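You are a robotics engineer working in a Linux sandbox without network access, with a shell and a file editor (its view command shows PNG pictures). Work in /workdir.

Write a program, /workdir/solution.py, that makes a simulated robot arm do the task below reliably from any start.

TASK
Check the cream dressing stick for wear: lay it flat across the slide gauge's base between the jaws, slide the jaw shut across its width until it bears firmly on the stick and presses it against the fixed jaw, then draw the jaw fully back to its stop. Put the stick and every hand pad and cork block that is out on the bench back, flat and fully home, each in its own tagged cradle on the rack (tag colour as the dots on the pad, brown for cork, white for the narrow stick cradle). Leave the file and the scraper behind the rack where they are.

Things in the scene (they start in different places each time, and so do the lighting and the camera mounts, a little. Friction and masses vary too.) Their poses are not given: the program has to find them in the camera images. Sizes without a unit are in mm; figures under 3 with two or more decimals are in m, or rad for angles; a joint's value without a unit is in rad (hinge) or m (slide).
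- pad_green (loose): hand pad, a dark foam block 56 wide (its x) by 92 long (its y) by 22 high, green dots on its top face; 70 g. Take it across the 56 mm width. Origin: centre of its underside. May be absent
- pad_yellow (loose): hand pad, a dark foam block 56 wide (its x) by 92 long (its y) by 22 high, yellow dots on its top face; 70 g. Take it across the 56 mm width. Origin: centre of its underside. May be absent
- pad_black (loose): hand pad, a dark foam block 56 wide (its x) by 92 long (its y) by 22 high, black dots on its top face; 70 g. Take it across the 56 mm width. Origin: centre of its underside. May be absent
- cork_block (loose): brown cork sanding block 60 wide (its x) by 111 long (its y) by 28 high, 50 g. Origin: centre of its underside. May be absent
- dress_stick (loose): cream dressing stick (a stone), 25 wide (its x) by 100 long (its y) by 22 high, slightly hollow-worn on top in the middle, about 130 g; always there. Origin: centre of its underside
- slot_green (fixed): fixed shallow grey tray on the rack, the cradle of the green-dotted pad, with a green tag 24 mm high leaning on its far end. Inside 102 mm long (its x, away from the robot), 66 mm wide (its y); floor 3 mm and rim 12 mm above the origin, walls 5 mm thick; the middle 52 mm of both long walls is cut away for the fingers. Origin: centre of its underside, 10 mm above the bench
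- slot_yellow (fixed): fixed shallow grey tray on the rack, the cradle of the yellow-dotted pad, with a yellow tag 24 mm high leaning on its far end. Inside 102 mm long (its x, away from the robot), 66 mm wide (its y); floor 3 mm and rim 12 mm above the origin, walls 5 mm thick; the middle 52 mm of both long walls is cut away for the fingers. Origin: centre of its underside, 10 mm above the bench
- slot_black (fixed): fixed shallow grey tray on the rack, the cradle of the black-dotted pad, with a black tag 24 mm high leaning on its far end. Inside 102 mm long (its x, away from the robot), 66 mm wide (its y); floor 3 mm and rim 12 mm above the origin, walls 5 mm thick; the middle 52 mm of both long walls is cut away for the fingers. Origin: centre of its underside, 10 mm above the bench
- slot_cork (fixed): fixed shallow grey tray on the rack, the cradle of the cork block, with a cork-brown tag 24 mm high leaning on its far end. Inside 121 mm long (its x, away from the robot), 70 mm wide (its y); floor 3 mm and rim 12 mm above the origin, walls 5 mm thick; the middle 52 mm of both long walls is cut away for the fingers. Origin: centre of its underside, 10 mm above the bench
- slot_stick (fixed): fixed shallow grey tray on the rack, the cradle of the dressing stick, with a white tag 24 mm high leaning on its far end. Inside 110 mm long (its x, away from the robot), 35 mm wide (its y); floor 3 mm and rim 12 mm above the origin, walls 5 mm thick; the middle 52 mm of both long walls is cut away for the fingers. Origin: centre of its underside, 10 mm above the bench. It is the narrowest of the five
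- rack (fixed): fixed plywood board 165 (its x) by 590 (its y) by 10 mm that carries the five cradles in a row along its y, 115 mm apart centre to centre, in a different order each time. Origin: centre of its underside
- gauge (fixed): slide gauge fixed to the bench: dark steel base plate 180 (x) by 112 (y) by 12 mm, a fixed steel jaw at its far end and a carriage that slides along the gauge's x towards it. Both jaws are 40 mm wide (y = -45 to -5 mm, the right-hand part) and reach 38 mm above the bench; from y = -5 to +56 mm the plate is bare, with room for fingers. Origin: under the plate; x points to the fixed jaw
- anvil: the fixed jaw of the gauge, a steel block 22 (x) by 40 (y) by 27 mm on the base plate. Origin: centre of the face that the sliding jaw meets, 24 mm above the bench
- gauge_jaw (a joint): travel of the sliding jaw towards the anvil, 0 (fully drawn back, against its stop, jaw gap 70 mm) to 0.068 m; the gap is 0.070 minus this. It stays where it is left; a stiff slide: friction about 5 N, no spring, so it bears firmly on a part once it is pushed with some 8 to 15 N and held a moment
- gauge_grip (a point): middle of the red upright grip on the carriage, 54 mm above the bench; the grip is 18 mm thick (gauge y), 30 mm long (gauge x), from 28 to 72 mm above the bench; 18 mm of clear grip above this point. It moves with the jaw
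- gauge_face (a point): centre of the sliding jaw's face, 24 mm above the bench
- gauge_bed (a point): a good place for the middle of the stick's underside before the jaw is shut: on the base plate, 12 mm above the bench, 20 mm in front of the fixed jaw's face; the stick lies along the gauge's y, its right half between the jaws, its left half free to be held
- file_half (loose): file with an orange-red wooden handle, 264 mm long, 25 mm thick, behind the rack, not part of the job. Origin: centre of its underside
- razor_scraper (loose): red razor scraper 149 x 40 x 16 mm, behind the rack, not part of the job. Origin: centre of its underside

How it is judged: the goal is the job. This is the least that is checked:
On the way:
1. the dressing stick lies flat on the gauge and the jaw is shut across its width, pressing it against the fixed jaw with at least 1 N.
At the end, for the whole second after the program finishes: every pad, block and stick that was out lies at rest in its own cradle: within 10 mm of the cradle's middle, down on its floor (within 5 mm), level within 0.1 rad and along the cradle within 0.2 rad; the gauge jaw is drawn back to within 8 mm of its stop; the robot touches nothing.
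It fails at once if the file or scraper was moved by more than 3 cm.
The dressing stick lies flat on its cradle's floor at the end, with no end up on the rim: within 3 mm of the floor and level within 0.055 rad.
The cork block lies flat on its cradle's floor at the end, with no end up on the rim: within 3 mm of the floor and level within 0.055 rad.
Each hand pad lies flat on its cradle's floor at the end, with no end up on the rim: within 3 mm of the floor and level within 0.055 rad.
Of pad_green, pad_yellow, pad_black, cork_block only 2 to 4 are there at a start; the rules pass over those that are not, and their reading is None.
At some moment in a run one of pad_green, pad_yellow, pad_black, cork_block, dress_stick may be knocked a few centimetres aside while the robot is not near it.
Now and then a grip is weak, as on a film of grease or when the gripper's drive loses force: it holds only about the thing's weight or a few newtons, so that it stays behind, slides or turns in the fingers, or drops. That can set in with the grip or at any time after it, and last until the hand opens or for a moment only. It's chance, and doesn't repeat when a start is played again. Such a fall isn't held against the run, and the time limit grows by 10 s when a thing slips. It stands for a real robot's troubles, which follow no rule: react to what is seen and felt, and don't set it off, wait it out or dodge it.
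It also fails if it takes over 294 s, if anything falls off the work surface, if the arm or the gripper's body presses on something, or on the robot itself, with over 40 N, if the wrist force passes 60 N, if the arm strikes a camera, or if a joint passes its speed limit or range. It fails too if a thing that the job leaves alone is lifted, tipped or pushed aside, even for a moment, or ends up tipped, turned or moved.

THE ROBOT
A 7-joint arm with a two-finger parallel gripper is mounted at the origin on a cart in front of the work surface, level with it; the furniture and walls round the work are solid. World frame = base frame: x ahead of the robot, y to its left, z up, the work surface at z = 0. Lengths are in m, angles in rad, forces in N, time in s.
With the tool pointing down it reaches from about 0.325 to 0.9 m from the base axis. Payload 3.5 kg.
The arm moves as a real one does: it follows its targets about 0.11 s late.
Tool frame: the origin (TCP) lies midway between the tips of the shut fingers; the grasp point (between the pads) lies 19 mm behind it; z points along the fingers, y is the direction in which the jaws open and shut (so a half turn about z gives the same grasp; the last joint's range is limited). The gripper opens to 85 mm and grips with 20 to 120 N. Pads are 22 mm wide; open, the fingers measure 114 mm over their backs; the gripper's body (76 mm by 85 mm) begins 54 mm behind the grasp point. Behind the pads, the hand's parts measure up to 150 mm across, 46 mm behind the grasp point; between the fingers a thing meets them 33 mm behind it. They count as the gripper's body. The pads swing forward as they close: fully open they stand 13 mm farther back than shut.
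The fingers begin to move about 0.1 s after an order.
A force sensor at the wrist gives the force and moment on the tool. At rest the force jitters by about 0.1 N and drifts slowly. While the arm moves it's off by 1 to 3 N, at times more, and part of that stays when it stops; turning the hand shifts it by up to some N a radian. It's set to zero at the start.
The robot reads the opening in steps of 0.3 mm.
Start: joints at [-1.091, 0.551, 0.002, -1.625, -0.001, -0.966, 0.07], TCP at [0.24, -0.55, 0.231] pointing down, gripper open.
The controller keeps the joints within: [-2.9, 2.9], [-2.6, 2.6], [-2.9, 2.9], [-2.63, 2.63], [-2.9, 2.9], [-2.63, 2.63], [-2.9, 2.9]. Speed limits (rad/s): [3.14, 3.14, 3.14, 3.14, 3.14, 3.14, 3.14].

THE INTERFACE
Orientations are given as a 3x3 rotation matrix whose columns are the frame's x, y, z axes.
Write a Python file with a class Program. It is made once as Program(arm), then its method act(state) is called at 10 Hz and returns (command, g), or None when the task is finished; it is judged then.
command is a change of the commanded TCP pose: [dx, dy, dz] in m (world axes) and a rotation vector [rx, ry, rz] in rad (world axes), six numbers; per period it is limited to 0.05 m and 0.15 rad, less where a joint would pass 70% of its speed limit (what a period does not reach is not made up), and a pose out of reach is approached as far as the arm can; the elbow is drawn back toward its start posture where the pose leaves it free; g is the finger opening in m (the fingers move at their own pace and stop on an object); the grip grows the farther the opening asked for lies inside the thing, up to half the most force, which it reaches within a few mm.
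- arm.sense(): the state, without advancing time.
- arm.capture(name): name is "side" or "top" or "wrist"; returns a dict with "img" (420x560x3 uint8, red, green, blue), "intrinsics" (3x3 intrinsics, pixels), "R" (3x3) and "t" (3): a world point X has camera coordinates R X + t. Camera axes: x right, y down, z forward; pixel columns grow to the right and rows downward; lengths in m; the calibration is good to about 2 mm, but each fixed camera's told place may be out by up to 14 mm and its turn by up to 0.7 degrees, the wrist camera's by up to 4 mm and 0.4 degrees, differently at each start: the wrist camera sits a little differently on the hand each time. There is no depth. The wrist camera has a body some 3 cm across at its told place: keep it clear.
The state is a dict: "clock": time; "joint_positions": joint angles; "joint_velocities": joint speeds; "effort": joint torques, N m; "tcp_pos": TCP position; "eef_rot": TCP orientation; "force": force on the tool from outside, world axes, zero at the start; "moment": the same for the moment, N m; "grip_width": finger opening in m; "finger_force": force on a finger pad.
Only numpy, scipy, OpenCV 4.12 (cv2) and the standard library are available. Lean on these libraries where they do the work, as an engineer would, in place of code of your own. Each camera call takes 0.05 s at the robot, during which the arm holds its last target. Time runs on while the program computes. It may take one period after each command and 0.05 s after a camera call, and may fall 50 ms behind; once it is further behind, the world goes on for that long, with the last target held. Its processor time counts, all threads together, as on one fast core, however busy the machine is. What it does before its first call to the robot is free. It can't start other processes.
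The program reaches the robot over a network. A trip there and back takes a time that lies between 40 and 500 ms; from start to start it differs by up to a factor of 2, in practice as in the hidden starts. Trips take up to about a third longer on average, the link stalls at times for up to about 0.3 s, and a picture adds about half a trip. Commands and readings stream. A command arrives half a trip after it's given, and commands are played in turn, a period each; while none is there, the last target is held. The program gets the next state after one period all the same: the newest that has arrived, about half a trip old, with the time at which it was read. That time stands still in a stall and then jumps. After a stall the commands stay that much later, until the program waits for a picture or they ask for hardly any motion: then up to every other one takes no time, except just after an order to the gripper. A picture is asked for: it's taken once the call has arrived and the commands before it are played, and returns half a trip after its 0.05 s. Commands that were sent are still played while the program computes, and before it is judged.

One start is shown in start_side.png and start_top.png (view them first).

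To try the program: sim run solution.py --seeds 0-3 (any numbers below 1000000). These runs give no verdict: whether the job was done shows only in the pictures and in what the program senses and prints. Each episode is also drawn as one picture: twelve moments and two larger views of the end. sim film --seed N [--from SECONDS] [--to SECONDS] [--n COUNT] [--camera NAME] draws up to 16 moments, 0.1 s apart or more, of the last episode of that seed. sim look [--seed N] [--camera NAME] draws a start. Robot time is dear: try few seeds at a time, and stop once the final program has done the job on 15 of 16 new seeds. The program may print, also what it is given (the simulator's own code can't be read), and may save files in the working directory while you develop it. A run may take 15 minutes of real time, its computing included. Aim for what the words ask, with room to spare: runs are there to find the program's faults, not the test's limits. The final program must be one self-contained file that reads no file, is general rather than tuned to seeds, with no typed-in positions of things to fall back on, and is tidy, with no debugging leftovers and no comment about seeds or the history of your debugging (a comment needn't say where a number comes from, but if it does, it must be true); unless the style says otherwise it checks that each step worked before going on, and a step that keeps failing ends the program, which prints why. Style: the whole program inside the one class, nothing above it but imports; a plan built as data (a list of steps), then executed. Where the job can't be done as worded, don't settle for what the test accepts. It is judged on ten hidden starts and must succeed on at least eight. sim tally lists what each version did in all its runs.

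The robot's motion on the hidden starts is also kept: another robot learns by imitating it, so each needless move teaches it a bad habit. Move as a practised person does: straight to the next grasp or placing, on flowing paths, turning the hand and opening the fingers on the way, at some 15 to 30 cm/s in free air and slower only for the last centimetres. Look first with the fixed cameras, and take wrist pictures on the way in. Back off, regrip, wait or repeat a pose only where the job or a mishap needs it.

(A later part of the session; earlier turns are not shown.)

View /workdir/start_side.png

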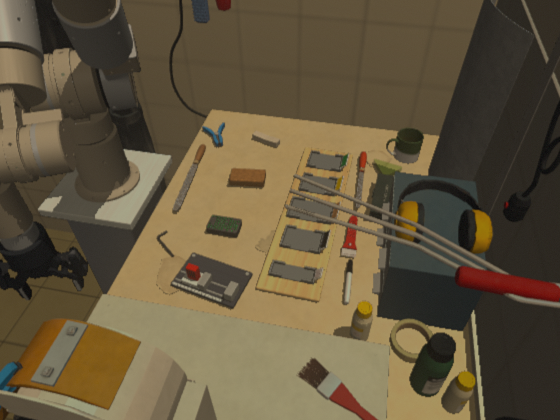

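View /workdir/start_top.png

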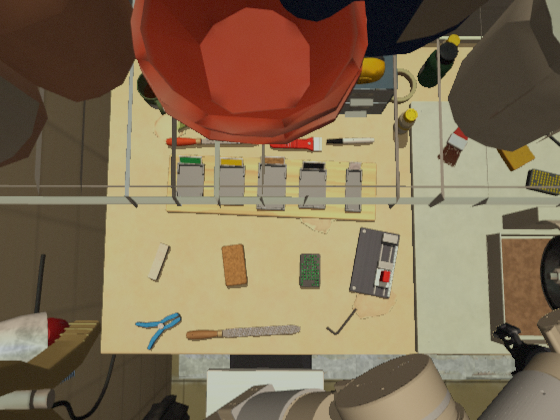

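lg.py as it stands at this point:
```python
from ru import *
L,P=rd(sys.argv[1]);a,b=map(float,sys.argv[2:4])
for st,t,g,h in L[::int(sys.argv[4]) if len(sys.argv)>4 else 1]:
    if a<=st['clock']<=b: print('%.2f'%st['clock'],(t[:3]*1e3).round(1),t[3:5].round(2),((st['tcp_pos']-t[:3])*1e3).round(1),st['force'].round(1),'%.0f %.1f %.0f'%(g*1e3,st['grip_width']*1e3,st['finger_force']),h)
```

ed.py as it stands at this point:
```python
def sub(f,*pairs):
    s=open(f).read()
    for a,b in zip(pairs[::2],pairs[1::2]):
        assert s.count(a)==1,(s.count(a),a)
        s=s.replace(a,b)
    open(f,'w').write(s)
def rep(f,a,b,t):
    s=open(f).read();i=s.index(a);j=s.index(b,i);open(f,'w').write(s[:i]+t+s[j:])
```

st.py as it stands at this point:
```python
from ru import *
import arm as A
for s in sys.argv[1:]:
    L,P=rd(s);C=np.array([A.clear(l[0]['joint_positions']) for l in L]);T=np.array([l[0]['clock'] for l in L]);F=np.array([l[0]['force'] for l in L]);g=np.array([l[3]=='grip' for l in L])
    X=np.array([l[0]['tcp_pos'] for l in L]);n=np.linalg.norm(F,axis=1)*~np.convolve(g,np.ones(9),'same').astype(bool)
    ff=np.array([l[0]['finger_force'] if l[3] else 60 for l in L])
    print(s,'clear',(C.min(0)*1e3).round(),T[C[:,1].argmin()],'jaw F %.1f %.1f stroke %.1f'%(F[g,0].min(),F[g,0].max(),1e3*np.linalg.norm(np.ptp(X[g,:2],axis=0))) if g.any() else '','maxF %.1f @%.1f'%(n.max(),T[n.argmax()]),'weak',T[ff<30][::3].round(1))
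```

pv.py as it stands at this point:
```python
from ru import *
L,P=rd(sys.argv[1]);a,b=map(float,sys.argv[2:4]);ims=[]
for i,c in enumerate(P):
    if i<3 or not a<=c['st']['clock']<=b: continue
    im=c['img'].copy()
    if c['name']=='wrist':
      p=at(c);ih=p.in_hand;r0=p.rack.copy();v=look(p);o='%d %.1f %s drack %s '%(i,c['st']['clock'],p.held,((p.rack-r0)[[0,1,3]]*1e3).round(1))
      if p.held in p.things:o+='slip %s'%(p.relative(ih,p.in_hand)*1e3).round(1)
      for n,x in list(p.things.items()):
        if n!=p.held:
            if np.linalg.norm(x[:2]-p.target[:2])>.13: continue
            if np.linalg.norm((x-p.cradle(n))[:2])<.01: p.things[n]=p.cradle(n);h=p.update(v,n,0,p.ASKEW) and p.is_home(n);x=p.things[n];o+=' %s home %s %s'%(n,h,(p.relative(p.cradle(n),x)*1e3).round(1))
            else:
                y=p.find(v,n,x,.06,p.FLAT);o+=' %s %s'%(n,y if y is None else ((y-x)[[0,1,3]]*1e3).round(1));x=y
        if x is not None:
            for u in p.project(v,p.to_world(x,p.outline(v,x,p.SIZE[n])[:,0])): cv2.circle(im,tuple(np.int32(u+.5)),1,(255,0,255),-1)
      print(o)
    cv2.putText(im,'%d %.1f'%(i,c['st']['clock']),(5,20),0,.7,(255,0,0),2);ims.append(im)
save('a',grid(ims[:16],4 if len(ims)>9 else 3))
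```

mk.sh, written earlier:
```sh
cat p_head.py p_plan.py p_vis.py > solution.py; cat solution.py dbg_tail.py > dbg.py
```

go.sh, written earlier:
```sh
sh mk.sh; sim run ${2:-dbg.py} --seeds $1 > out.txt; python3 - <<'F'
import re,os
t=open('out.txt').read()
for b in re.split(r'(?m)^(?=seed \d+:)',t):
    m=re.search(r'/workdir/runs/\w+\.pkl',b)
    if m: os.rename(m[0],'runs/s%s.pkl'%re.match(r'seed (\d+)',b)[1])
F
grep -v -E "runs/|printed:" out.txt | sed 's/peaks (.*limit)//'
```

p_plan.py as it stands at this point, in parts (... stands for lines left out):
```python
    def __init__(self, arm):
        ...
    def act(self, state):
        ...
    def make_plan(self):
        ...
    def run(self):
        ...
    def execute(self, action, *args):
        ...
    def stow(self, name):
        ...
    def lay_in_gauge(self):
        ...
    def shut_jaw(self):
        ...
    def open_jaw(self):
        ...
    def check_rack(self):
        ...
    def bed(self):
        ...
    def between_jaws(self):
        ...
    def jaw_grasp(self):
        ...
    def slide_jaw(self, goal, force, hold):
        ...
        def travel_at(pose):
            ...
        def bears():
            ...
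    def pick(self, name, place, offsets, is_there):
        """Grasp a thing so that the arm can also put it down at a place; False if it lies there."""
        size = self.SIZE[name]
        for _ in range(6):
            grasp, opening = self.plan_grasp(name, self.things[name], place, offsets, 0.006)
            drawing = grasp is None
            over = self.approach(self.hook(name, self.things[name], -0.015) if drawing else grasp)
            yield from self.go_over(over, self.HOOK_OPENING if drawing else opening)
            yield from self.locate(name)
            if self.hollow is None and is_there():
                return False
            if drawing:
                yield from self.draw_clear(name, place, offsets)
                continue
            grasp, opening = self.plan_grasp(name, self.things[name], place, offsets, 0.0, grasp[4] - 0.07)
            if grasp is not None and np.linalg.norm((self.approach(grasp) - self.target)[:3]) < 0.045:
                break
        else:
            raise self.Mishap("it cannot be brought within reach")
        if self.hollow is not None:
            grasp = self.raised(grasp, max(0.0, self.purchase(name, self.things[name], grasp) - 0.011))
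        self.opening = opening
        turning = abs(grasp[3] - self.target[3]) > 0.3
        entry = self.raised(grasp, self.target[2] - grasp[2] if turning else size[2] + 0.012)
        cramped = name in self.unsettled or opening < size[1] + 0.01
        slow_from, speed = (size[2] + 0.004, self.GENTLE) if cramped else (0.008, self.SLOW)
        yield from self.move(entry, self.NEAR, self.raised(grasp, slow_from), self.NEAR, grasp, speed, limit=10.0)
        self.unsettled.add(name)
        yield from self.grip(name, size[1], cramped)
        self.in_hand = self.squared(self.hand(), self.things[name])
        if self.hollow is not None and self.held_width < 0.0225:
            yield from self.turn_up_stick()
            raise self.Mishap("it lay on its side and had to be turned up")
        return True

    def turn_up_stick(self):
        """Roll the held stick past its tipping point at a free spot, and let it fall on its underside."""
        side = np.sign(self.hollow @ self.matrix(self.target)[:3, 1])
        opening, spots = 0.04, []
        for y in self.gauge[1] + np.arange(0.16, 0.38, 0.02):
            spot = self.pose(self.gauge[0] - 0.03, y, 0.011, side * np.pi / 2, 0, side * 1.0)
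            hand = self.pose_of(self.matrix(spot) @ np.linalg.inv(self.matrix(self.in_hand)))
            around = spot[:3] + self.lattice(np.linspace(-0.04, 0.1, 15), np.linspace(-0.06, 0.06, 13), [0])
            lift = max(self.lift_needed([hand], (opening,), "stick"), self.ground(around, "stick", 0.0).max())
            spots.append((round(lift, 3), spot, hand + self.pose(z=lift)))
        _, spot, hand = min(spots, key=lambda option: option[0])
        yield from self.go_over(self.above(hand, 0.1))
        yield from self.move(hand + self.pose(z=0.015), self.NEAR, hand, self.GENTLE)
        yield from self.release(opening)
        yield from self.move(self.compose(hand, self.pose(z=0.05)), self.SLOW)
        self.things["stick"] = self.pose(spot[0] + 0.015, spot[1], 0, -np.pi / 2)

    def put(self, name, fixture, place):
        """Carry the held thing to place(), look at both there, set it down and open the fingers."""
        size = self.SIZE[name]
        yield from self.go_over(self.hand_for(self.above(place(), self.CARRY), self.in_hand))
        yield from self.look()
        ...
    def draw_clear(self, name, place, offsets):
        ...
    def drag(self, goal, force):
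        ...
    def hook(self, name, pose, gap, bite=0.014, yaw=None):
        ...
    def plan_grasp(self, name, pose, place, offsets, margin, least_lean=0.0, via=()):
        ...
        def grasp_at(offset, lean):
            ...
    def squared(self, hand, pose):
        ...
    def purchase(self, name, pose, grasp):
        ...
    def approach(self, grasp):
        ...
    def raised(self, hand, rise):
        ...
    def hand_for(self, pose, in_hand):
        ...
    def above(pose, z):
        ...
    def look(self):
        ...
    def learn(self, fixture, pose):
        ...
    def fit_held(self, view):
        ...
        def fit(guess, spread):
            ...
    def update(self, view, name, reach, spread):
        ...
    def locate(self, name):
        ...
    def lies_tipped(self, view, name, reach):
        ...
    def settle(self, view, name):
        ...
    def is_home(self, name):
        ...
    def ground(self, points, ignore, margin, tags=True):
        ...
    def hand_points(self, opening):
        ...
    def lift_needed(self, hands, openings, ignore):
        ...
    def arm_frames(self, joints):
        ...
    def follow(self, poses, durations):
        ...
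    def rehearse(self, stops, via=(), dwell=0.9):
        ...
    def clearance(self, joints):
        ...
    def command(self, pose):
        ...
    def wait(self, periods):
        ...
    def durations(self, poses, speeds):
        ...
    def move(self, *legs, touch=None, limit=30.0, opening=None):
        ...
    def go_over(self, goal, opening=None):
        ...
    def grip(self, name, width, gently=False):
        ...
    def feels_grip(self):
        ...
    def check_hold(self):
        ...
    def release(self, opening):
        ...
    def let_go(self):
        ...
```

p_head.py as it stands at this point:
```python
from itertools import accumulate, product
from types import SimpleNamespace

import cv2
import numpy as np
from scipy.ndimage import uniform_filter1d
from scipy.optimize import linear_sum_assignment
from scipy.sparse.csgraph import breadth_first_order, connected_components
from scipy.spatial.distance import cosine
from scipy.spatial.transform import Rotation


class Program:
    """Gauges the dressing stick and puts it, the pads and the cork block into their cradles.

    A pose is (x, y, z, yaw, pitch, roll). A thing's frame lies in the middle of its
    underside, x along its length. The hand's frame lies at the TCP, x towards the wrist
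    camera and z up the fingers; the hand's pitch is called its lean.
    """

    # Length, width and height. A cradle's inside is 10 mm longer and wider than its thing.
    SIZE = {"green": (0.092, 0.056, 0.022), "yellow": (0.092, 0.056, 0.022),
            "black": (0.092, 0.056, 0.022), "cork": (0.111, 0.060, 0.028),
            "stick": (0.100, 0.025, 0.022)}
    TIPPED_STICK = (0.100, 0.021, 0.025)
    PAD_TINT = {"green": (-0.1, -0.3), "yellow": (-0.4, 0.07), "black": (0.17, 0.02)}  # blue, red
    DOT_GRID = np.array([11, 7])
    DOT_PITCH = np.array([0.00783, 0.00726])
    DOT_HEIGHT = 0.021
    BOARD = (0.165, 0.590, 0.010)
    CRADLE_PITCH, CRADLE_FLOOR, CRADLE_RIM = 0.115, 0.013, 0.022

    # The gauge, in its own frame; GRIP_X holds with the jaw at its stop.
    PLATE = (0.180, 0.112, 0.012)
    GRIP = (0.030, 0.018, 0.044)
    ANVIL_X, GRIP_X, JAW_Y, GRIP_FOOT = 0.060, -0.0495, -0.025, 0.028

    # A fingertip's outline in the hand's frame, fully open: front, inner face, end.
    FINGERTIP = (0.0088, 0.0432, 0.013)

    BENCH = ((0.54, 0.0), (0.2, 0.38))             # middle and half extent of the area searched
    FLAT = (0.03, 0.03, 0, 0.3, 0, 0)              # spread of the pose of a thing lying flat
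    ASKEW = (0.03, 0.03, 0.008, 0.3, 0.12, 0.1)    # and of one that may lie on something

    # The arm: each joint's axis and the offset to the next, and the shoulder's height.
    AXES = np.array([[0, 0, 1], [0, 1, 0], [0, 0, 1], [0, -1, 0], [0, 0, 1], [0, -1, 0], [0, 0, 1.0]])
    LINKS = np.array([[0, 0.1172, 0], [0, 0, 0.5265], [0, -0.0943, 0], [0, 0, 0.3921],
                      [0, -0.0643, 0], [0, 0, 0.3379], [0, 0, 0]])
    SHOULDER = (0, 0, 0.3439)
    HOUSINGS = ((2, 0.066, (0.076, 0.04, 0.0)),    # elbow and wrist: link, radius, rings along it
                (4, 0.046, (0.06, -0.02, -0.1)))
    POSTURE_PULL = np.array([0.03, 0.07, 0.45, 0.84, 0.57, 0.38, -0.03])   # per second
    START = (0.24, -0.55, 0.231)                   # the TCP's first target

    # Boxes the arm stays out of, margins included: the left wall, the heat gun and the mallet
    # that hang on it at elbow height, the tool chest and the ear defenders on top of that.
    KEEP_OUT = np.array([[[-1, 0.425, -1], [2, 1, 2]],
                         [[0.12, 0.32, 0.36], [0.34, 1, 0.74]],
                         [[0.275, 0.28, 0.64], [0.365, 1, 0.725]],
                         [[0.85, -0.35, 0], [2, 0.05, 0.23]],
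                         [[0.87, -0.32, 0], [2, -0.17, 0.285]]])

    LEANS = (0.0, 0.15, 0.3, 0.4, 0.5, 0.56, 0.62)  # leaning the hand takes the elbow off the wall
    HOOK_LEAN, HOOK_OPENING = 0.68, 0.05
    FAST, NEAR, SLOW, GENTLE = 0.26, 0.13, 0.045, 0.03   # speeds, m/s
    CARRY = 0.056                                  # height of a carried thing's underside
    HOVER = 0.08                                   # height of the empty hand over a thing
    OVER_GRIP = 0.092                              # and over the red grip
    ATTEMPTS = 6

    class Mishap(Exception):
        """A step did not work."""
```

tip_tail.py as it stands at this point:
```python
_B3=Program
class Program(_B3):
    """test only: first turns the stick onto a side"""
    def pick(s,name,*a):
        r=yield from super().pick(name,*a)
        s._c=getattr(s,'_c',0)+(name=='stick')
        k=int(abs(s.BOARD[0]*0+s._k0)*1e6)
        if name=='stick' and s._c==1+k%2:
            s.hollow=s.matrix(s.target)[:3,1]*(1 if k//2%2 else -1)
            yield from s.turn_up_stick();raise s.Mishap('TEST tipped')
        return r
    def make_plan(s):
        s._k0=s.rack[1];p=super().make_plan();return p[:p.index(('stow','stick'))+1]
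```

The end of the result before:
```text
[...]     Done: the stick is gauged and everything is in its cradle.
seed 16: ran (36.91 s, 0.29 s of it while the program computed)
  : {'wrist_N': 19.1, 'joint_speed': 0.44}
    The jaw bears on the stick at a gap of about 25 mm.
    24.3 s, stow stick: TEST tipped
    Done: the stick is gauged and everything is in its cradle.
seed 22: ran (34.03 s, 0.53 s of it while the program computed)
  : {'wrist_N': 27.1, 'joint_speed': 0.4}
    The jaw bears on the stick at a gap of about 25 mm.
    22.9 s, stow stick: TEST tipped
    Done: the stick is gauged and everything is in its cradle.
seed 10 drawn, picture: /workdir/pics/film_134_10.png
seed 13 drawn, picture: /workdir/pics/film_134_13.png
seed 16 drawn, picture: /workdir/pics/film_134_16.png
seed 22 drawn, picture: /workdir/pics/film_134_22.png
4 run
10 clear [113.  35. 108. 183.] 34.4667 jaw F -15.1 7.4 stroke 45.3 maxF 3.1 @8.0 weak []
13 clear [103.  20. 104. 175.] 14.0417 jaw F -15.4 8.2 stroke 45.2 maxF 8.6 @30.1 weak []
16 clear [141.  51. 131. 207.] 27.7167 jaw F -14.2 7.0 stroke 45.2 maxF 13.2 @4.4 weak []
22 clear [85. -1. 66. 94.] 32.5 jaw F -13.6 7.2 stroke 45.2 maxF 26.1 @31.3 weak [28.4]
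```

```bash
cd /workdir && python3 lg.py 13 7.5 10.6 3; f=$(sim film --seed 13 --from 8.4 --to 10.8 --n 16 --camera wrist | cut -d' ' -f2); cp $f pics/a.png
```

View /workdir/pics/a.png

```text
7.64 [ 415.1 -144.1   80.5] [1.57 0.  ] [-0.  -0.7 19.5] [ 4.2 -1.2 -2.7] 17 23.6 59 stick
7.94 [ 415.1 -144.1   47.1] [1.57 0.  ] [ 0.1  0.  25.9] [ 4.7 -1.3 -3.4] 17 23.6 59 stick
8.23 [ 415.1 -144.1   35.6] [1.57 0.  ] [-0.3  0.4  8.5] [ 4.5 -0.8 -4. ] 17 23.6 59 stick
8.54 [ 415.1 -144.1   30.5] [1.57 0.  ] [0.4 0.2 4.1] [ 4.7 -0.9 -3.5] 17 23.6 59 stick
8.84 [ 415.1 -144.1   30.5] [1.57 0.  ] [0.2 0.2 0.4] [ 4.6 -1.  -3.4] 40 23.6 59 None
9.13 [ 417.7 -144.1   32.1] [1.57 0.  ] [-2.5  0.1 -0.9] [ 4.7 -0.9 -2. ] 40 39.9 0 None
9.43 [ 428.4 -144.1   39. ] [1.57 0.  ] [-8.8  0.2 -5.6] [ 4.2 -1.  -2.3] 40 39.9 0 None
9.74 [ 439.7 -144.1   46.3] [1.57 0.  ] [-8.8  0.2 -5.6] [ 4.5 -0.8 -1.9] 40 39.9 0 None
10.04 [ 451.1 -144.1   53.6] [1.57 0.  ] [-9.   0.2 -5.5] [ 4.3 -0.8 -2.2] 40 39.9 0 None
10.33 [ 457.2 -144.1   57.5] [1.57 0.  ] [-4.3  0.1 -2.6] [ 4.1 -1.1 -2.2] 40 39.9 0 None
```

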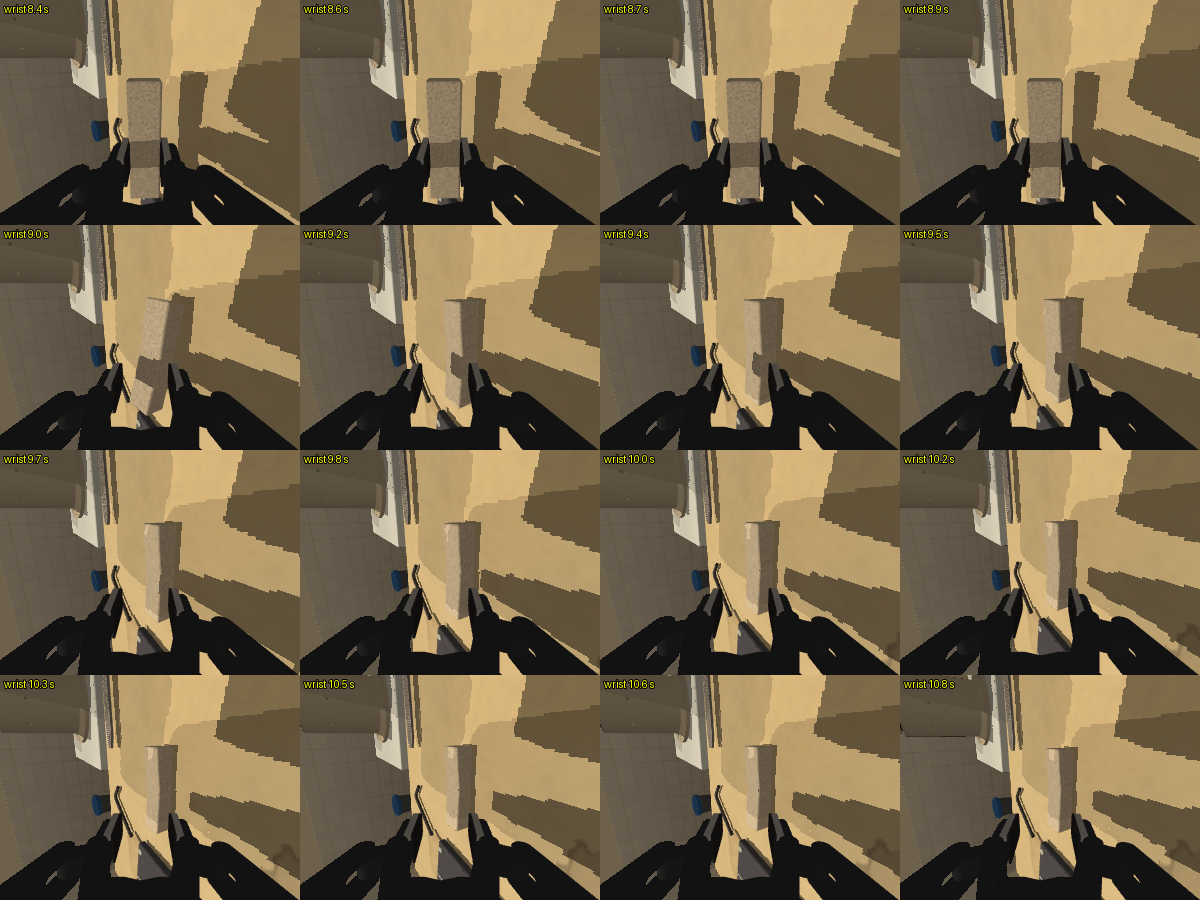

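```bash
cd /workdir && export OMP_NUM_THREADS=1; cat > e19.py <<'E'
from ed import *
rep('p_plan.py','''    def turn_up_stick''','''    def put(''','''    def turn_up_stick(self):
        """Stand the held stick on an edge at a free spot, past its tipping point, and let it fall flat."""
        side = np.sign(self.hollow @ self.matrix(self.target)[:3, 1])
        spots = [self.pose(self.gauge[0] - 0.03, self.gauge[1] + y, 0.009, side * np.pi / 2, 0, side * self.TIP_ROLL)
                 for y in np.arange(0.16, 0.38, 0.02)]
        around = self.lattice(np.linspace(-0.04, 0.1, 15), np.linspace(-0.06, 0.06, 13), [0])
        spot = min(spots, key=lambda spot: self.ground(spot[:3] + around, "stick", 0.0).sum())
        hand = self.pose_of(self.matrix(spot) @ np.linalg.inv(self.matrix(self.in_hand)))
        yield from self.go_over(self.above(hand, 0.09))
        self.free_force = np.array(self.state["force"])
        yield from self.move(hand + self.pose(z=0.025), self.NEAR, hand + self.pose(z=0.006), self.GENTLE,
                             hand - self.pose(z=0.003), 0.008, touch=3.0)
        yield from self.release(self.held_width + 0.009)
        yield from self.move(self.compose(self.target, self.pose(z=0.04)), self.GENTLE)
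        self.things["stick"] = self.pose(spot[0] + 0.018, spot[1], 0, -np.pi / 2)

''')
sub('p_plan.py','grasp) - 0.011))','grasp) - 0.008))')
sub('p_head.py','''    FAST, NEAR''','''    TIP_ROLL = 0.9                                 # a stick on its side falls flat beyond 0.72
    FAST, NEAR''')
E
python3 e19.py; sh mk.sh; cat > tip_tail.py <<'E'
_B3=Program
class Program(_B3):
    """test only: first turns the stick onto a side"""
    _c=0;_f2=False
    def locate(s,name):
        yield from super().locate(name)
        if s._f2: s.hollow=s.matrix(s.things[name])[:3,1]*(1 if s._k0//2%2 else -1)
    def pick(s,name,*a):
        s._c+=name=='stick';s._f2=name=='stick' and s._c==1+s._k0%2
        r=yield from super().pick(name,*a)
        if s._f2:
            s.TIP_ROLL=.97;yield from s.turn_up_stick();del s.TIP_ROLL;raise s.Mishap('TEST tipped')
        return r
    def make_plan(s):
        s._k0=int(abs(s.rack[1])*1e6);print('k',s._k0%4);p=super().make_plan();return p[:p.index(('stow','stick'))+1]
E
cat dbg.py tip_tail.py > tip.py; sh go.sh 10,13,16,22 tip.py; python3 st.py 10 13 16 22; python3 pv.py 13 3 60 >/dev/null
```

View /workdir/pics/a.png

```text
seed 10: ran (27.86 s, 0.38 s of it while the program computed)
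  : {'wrist_N': 17.65, 'joint_speed': 0.28}
    k 2
    5.2 s, lay_in_gauge: it slipped from the fingers
    The jaw bears on the stick at a gap of about 26 mm.
    Done: the stick is gauged and everything is in its cradle.
seed 13: ran (51.47 s, 0.56 s of it while the program computed)
  : {'wrist_N': 23.25, 'joint_speed': 0.45}
    k 2
    11.3 s, lay_in_gauge: TEST tipped
    26.0 s, lay_in_gauge: it lay on its side and had to be turned up
    The jaw bears on the stick at a gap of about 25 mm.
    Done: the stick is gauged and everything is in its cradle.
seed 16: ran (53.02 s, 0.37 s of it while the program computed)
  : {'wrist_N': 19.1, 'joint_speed': 0.45}
    k 3
    The jaw bears on the stick at a gap of about 25 mm.
    25.3 s, stow stick: TEST tipped
    40.2 s, stow stick: it lay on its side and had to be turned up
    Done: the stick is gauged and everything is in its cradle.
seed 22: ran (49.98 s, 0.69 s of it while the program computed)
  : {'wrist_N': 19.27, 'joint_speed': 0.41}
    k 1
    The jaw bears on the stick at a gap of about 25 mm.
    24.2 s, stow stick: TEST tipped
    37.0 s, stow stick: it lay on its side and had to be turned up
    Done: the stick is gauged and everything is in its cradle.
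seed 10 drawn, picture: /workdir/pics/film_138_10.png
seed 13 drawn, picture: /workdir/pics/film_138_13.png
seed 16 drawn, picture: /workdir/pics/film_138_16.png
seed 22 drawn, picture: /workdir/pics/film_138_22.png
4 run
10 clear [113.  35. 108. 183.] 26.425 jaw F -12.6 7.6 stroke 45.3 maxF 13.5 @12.1 weak [5.]
13 clear [114.  29. 112. 184.] 29.6417 jaw F -13.8 9.0 stroke 45.2 maxF 11.2 @9.4 weak []
16 clear [140.  49. 129. 205.] 28.8 jaw F -14.2 6.9 stroke 45.3 maxF 13.2 @4.4 weak []
22 clear [79. -4. 60. 94.] 48.45 jaw F -13.6 7.4 stroke 45.2 maxF 11.0 @22.3 weak [45.8 46.1 46.6 46.8 47.2]
```

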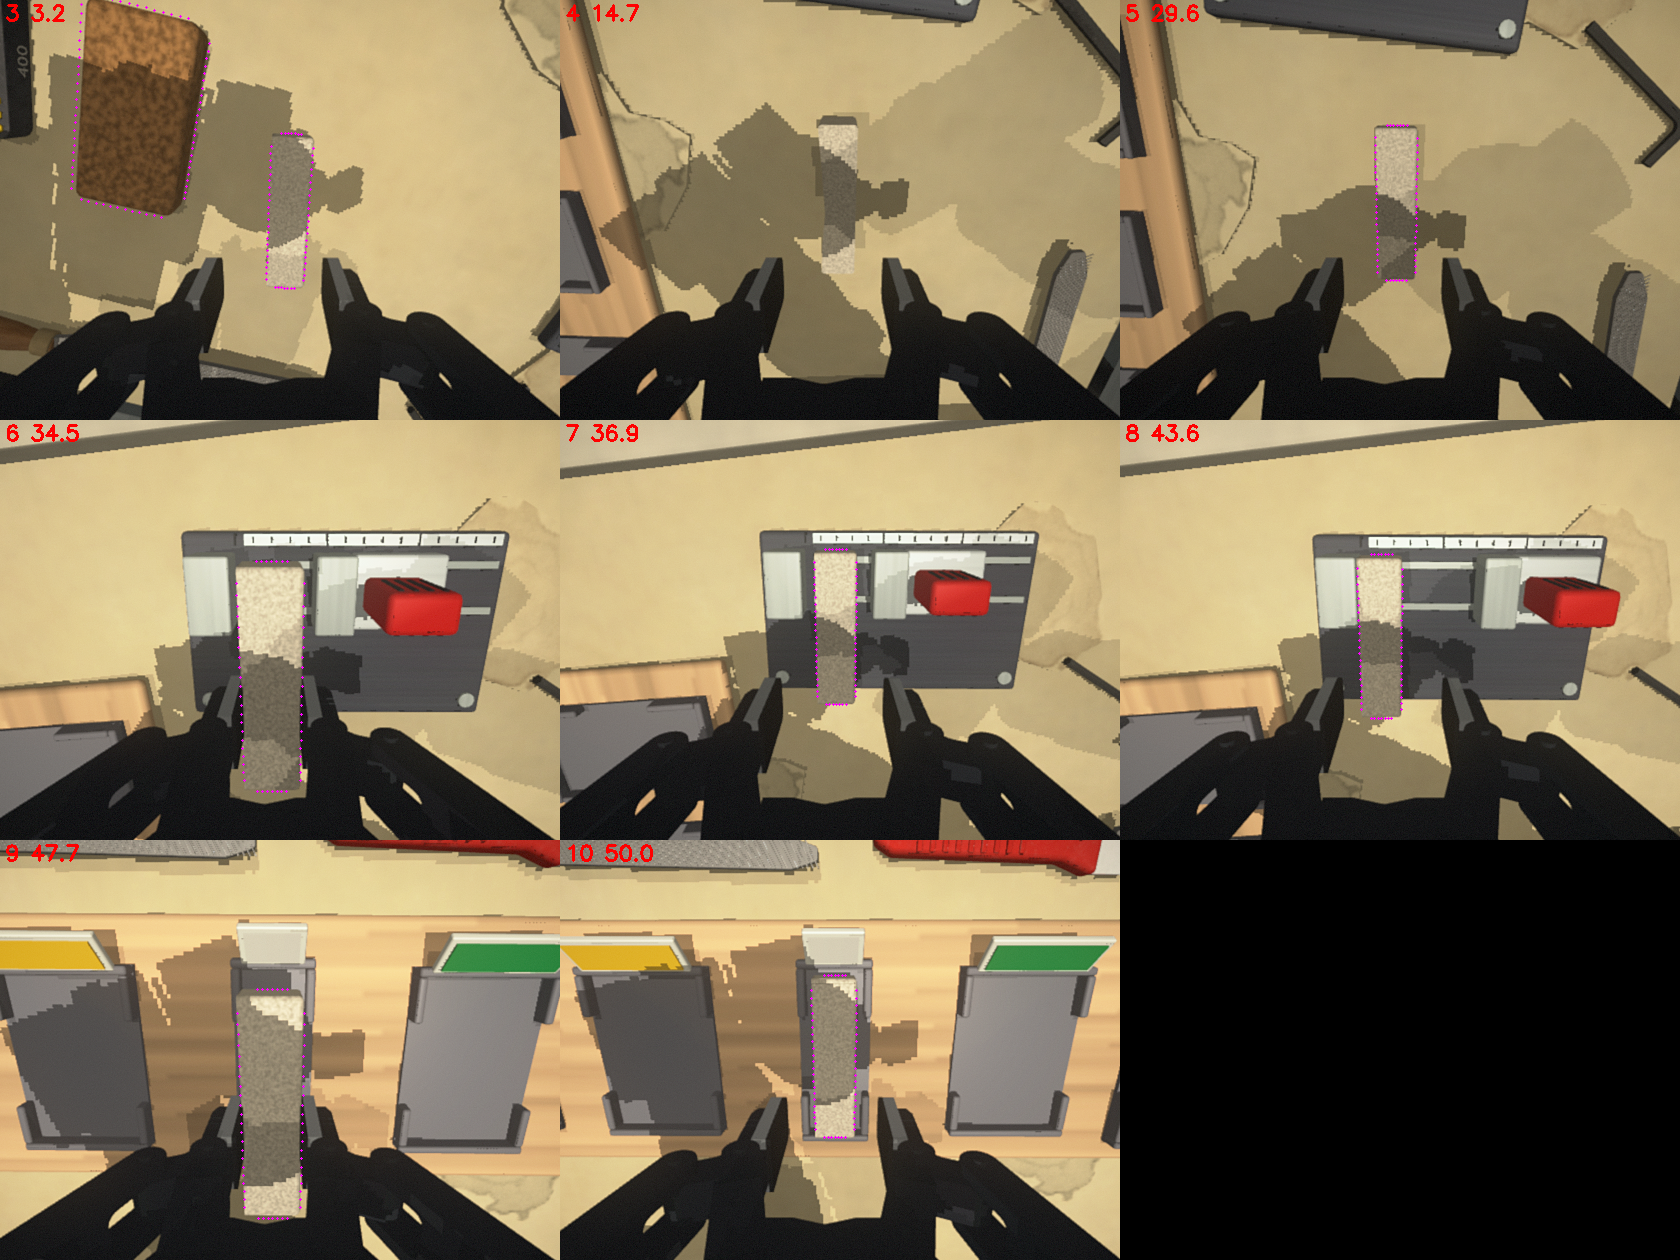

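```bash
cd /workdir && export OMP_NUM_THREADS=1; f=$(sim film --seed 13 --from 25.9 --to 26.8 --n 4 --camera wrist | cut -d' ' -f2); python3 -c "
import cv2;i=cv2.imread('$f');cv2.imwrite('pics/a.png',cv2.resize(i,None,fx=1.7,fy=1.7,interpolation=2))"; awk 'length>120' solution.py; sh go.sh 200-207 solution.py; cp out.txt final2.txt; md5sum solution.py
```

View /workdir/pics/a.png

```text
seed 200: ran (59.67 s, 0.97 s of it while the program computed)
  : {'wrist_N': 19.13, 'joint_speed': 0.36}
    The jaw bears on the stick at a gap of about 25 mm.
    Done: the stick is gauged and everything is in its cradle.
seed 201: ran (79.05 s, 1.83 s of it while the program computed)
  : {'wrist_N': 21.5, 'joint_speed': 0.44}
    The jaw bears on the stick at a gap of about 25 mm.
    Done: the stick is gauged and everything is in its cradle.
seed 202: ran (53.56 s, 1.47 s of it while the program computed)
  : {'wrist_N': 18.36, 'joint_speed': 0.38}
    The jaw bears on the stick at a gap of about 25 mm.
    Done: the stick is gauged and everything is in its cradle.
seed 203: ran (58.05 s, 0.88 s of it while the program computed)
  : {'wrist_N': 18.02, 'joint_speed': 0.35}
    The jaw bears on the stick at a gap of about 25 mm.
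    Done: the stick is gauged and everything is in its cradle.
seed 204: ran (48.61 s, 0.87 s of it while the program computed)
  : {'wrist_N': 22.17, 'joint_speed': 0.35}
    The jaw bears on the stick at a gap of about 25 mm.
    Done: the stick is gauged and everything is in its cradle.
seed 205: ran (49.75 s, 0.69 s of it while the program computed)
  : {'wrist_N': 20.87, 'joint_speed': 0.3}
    The jaw bears on the stick at a gap of about 25 mm.
    Done: the stick is gauged and everything is in its cradle.
seed 206: ran (65.54 s, 1.21 s of it while the program computed)
  : {'wrist_N': 20.78, 'joint_speed': 0.36}
    The jaw bears on the stick at a gap of about 25 mm.
    Done: the stick is gauged and everything is in its cradle.
seed 207: ran (48.1 s, 0.88 s of it while the program computed)
  : {'wrist_N': 22.37, 'joint_speed': 0.38}
    The jaw bears on the stick at a gap of about 25 mm.
    Done: the stick is gauged and everything is in its cradle.
seed 200 drawn, picture: /workdir/pics/film_146_200.png
seed 201 drawn, picture: /workdir/pics/film_146_201.png
seed 202 drawn, picture: /workdir/pics/film_146_202.png
seed 203 drawn, picture: /workdir/pics/film_146_203.png
seed 204 drawn, picture: /workdir/pics/film_146_204.png
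seed 205 drawn, picture: /workdir/pics/film_146_205.png
seed 206 drawn, picture: /workdir/pics/film_146_206.png
seed 207 drawn, picture: /workdir/pics/film_146_207.png
8 run
3d5aae69a23e46b5be75b3051d8af9e0  solution.py
```

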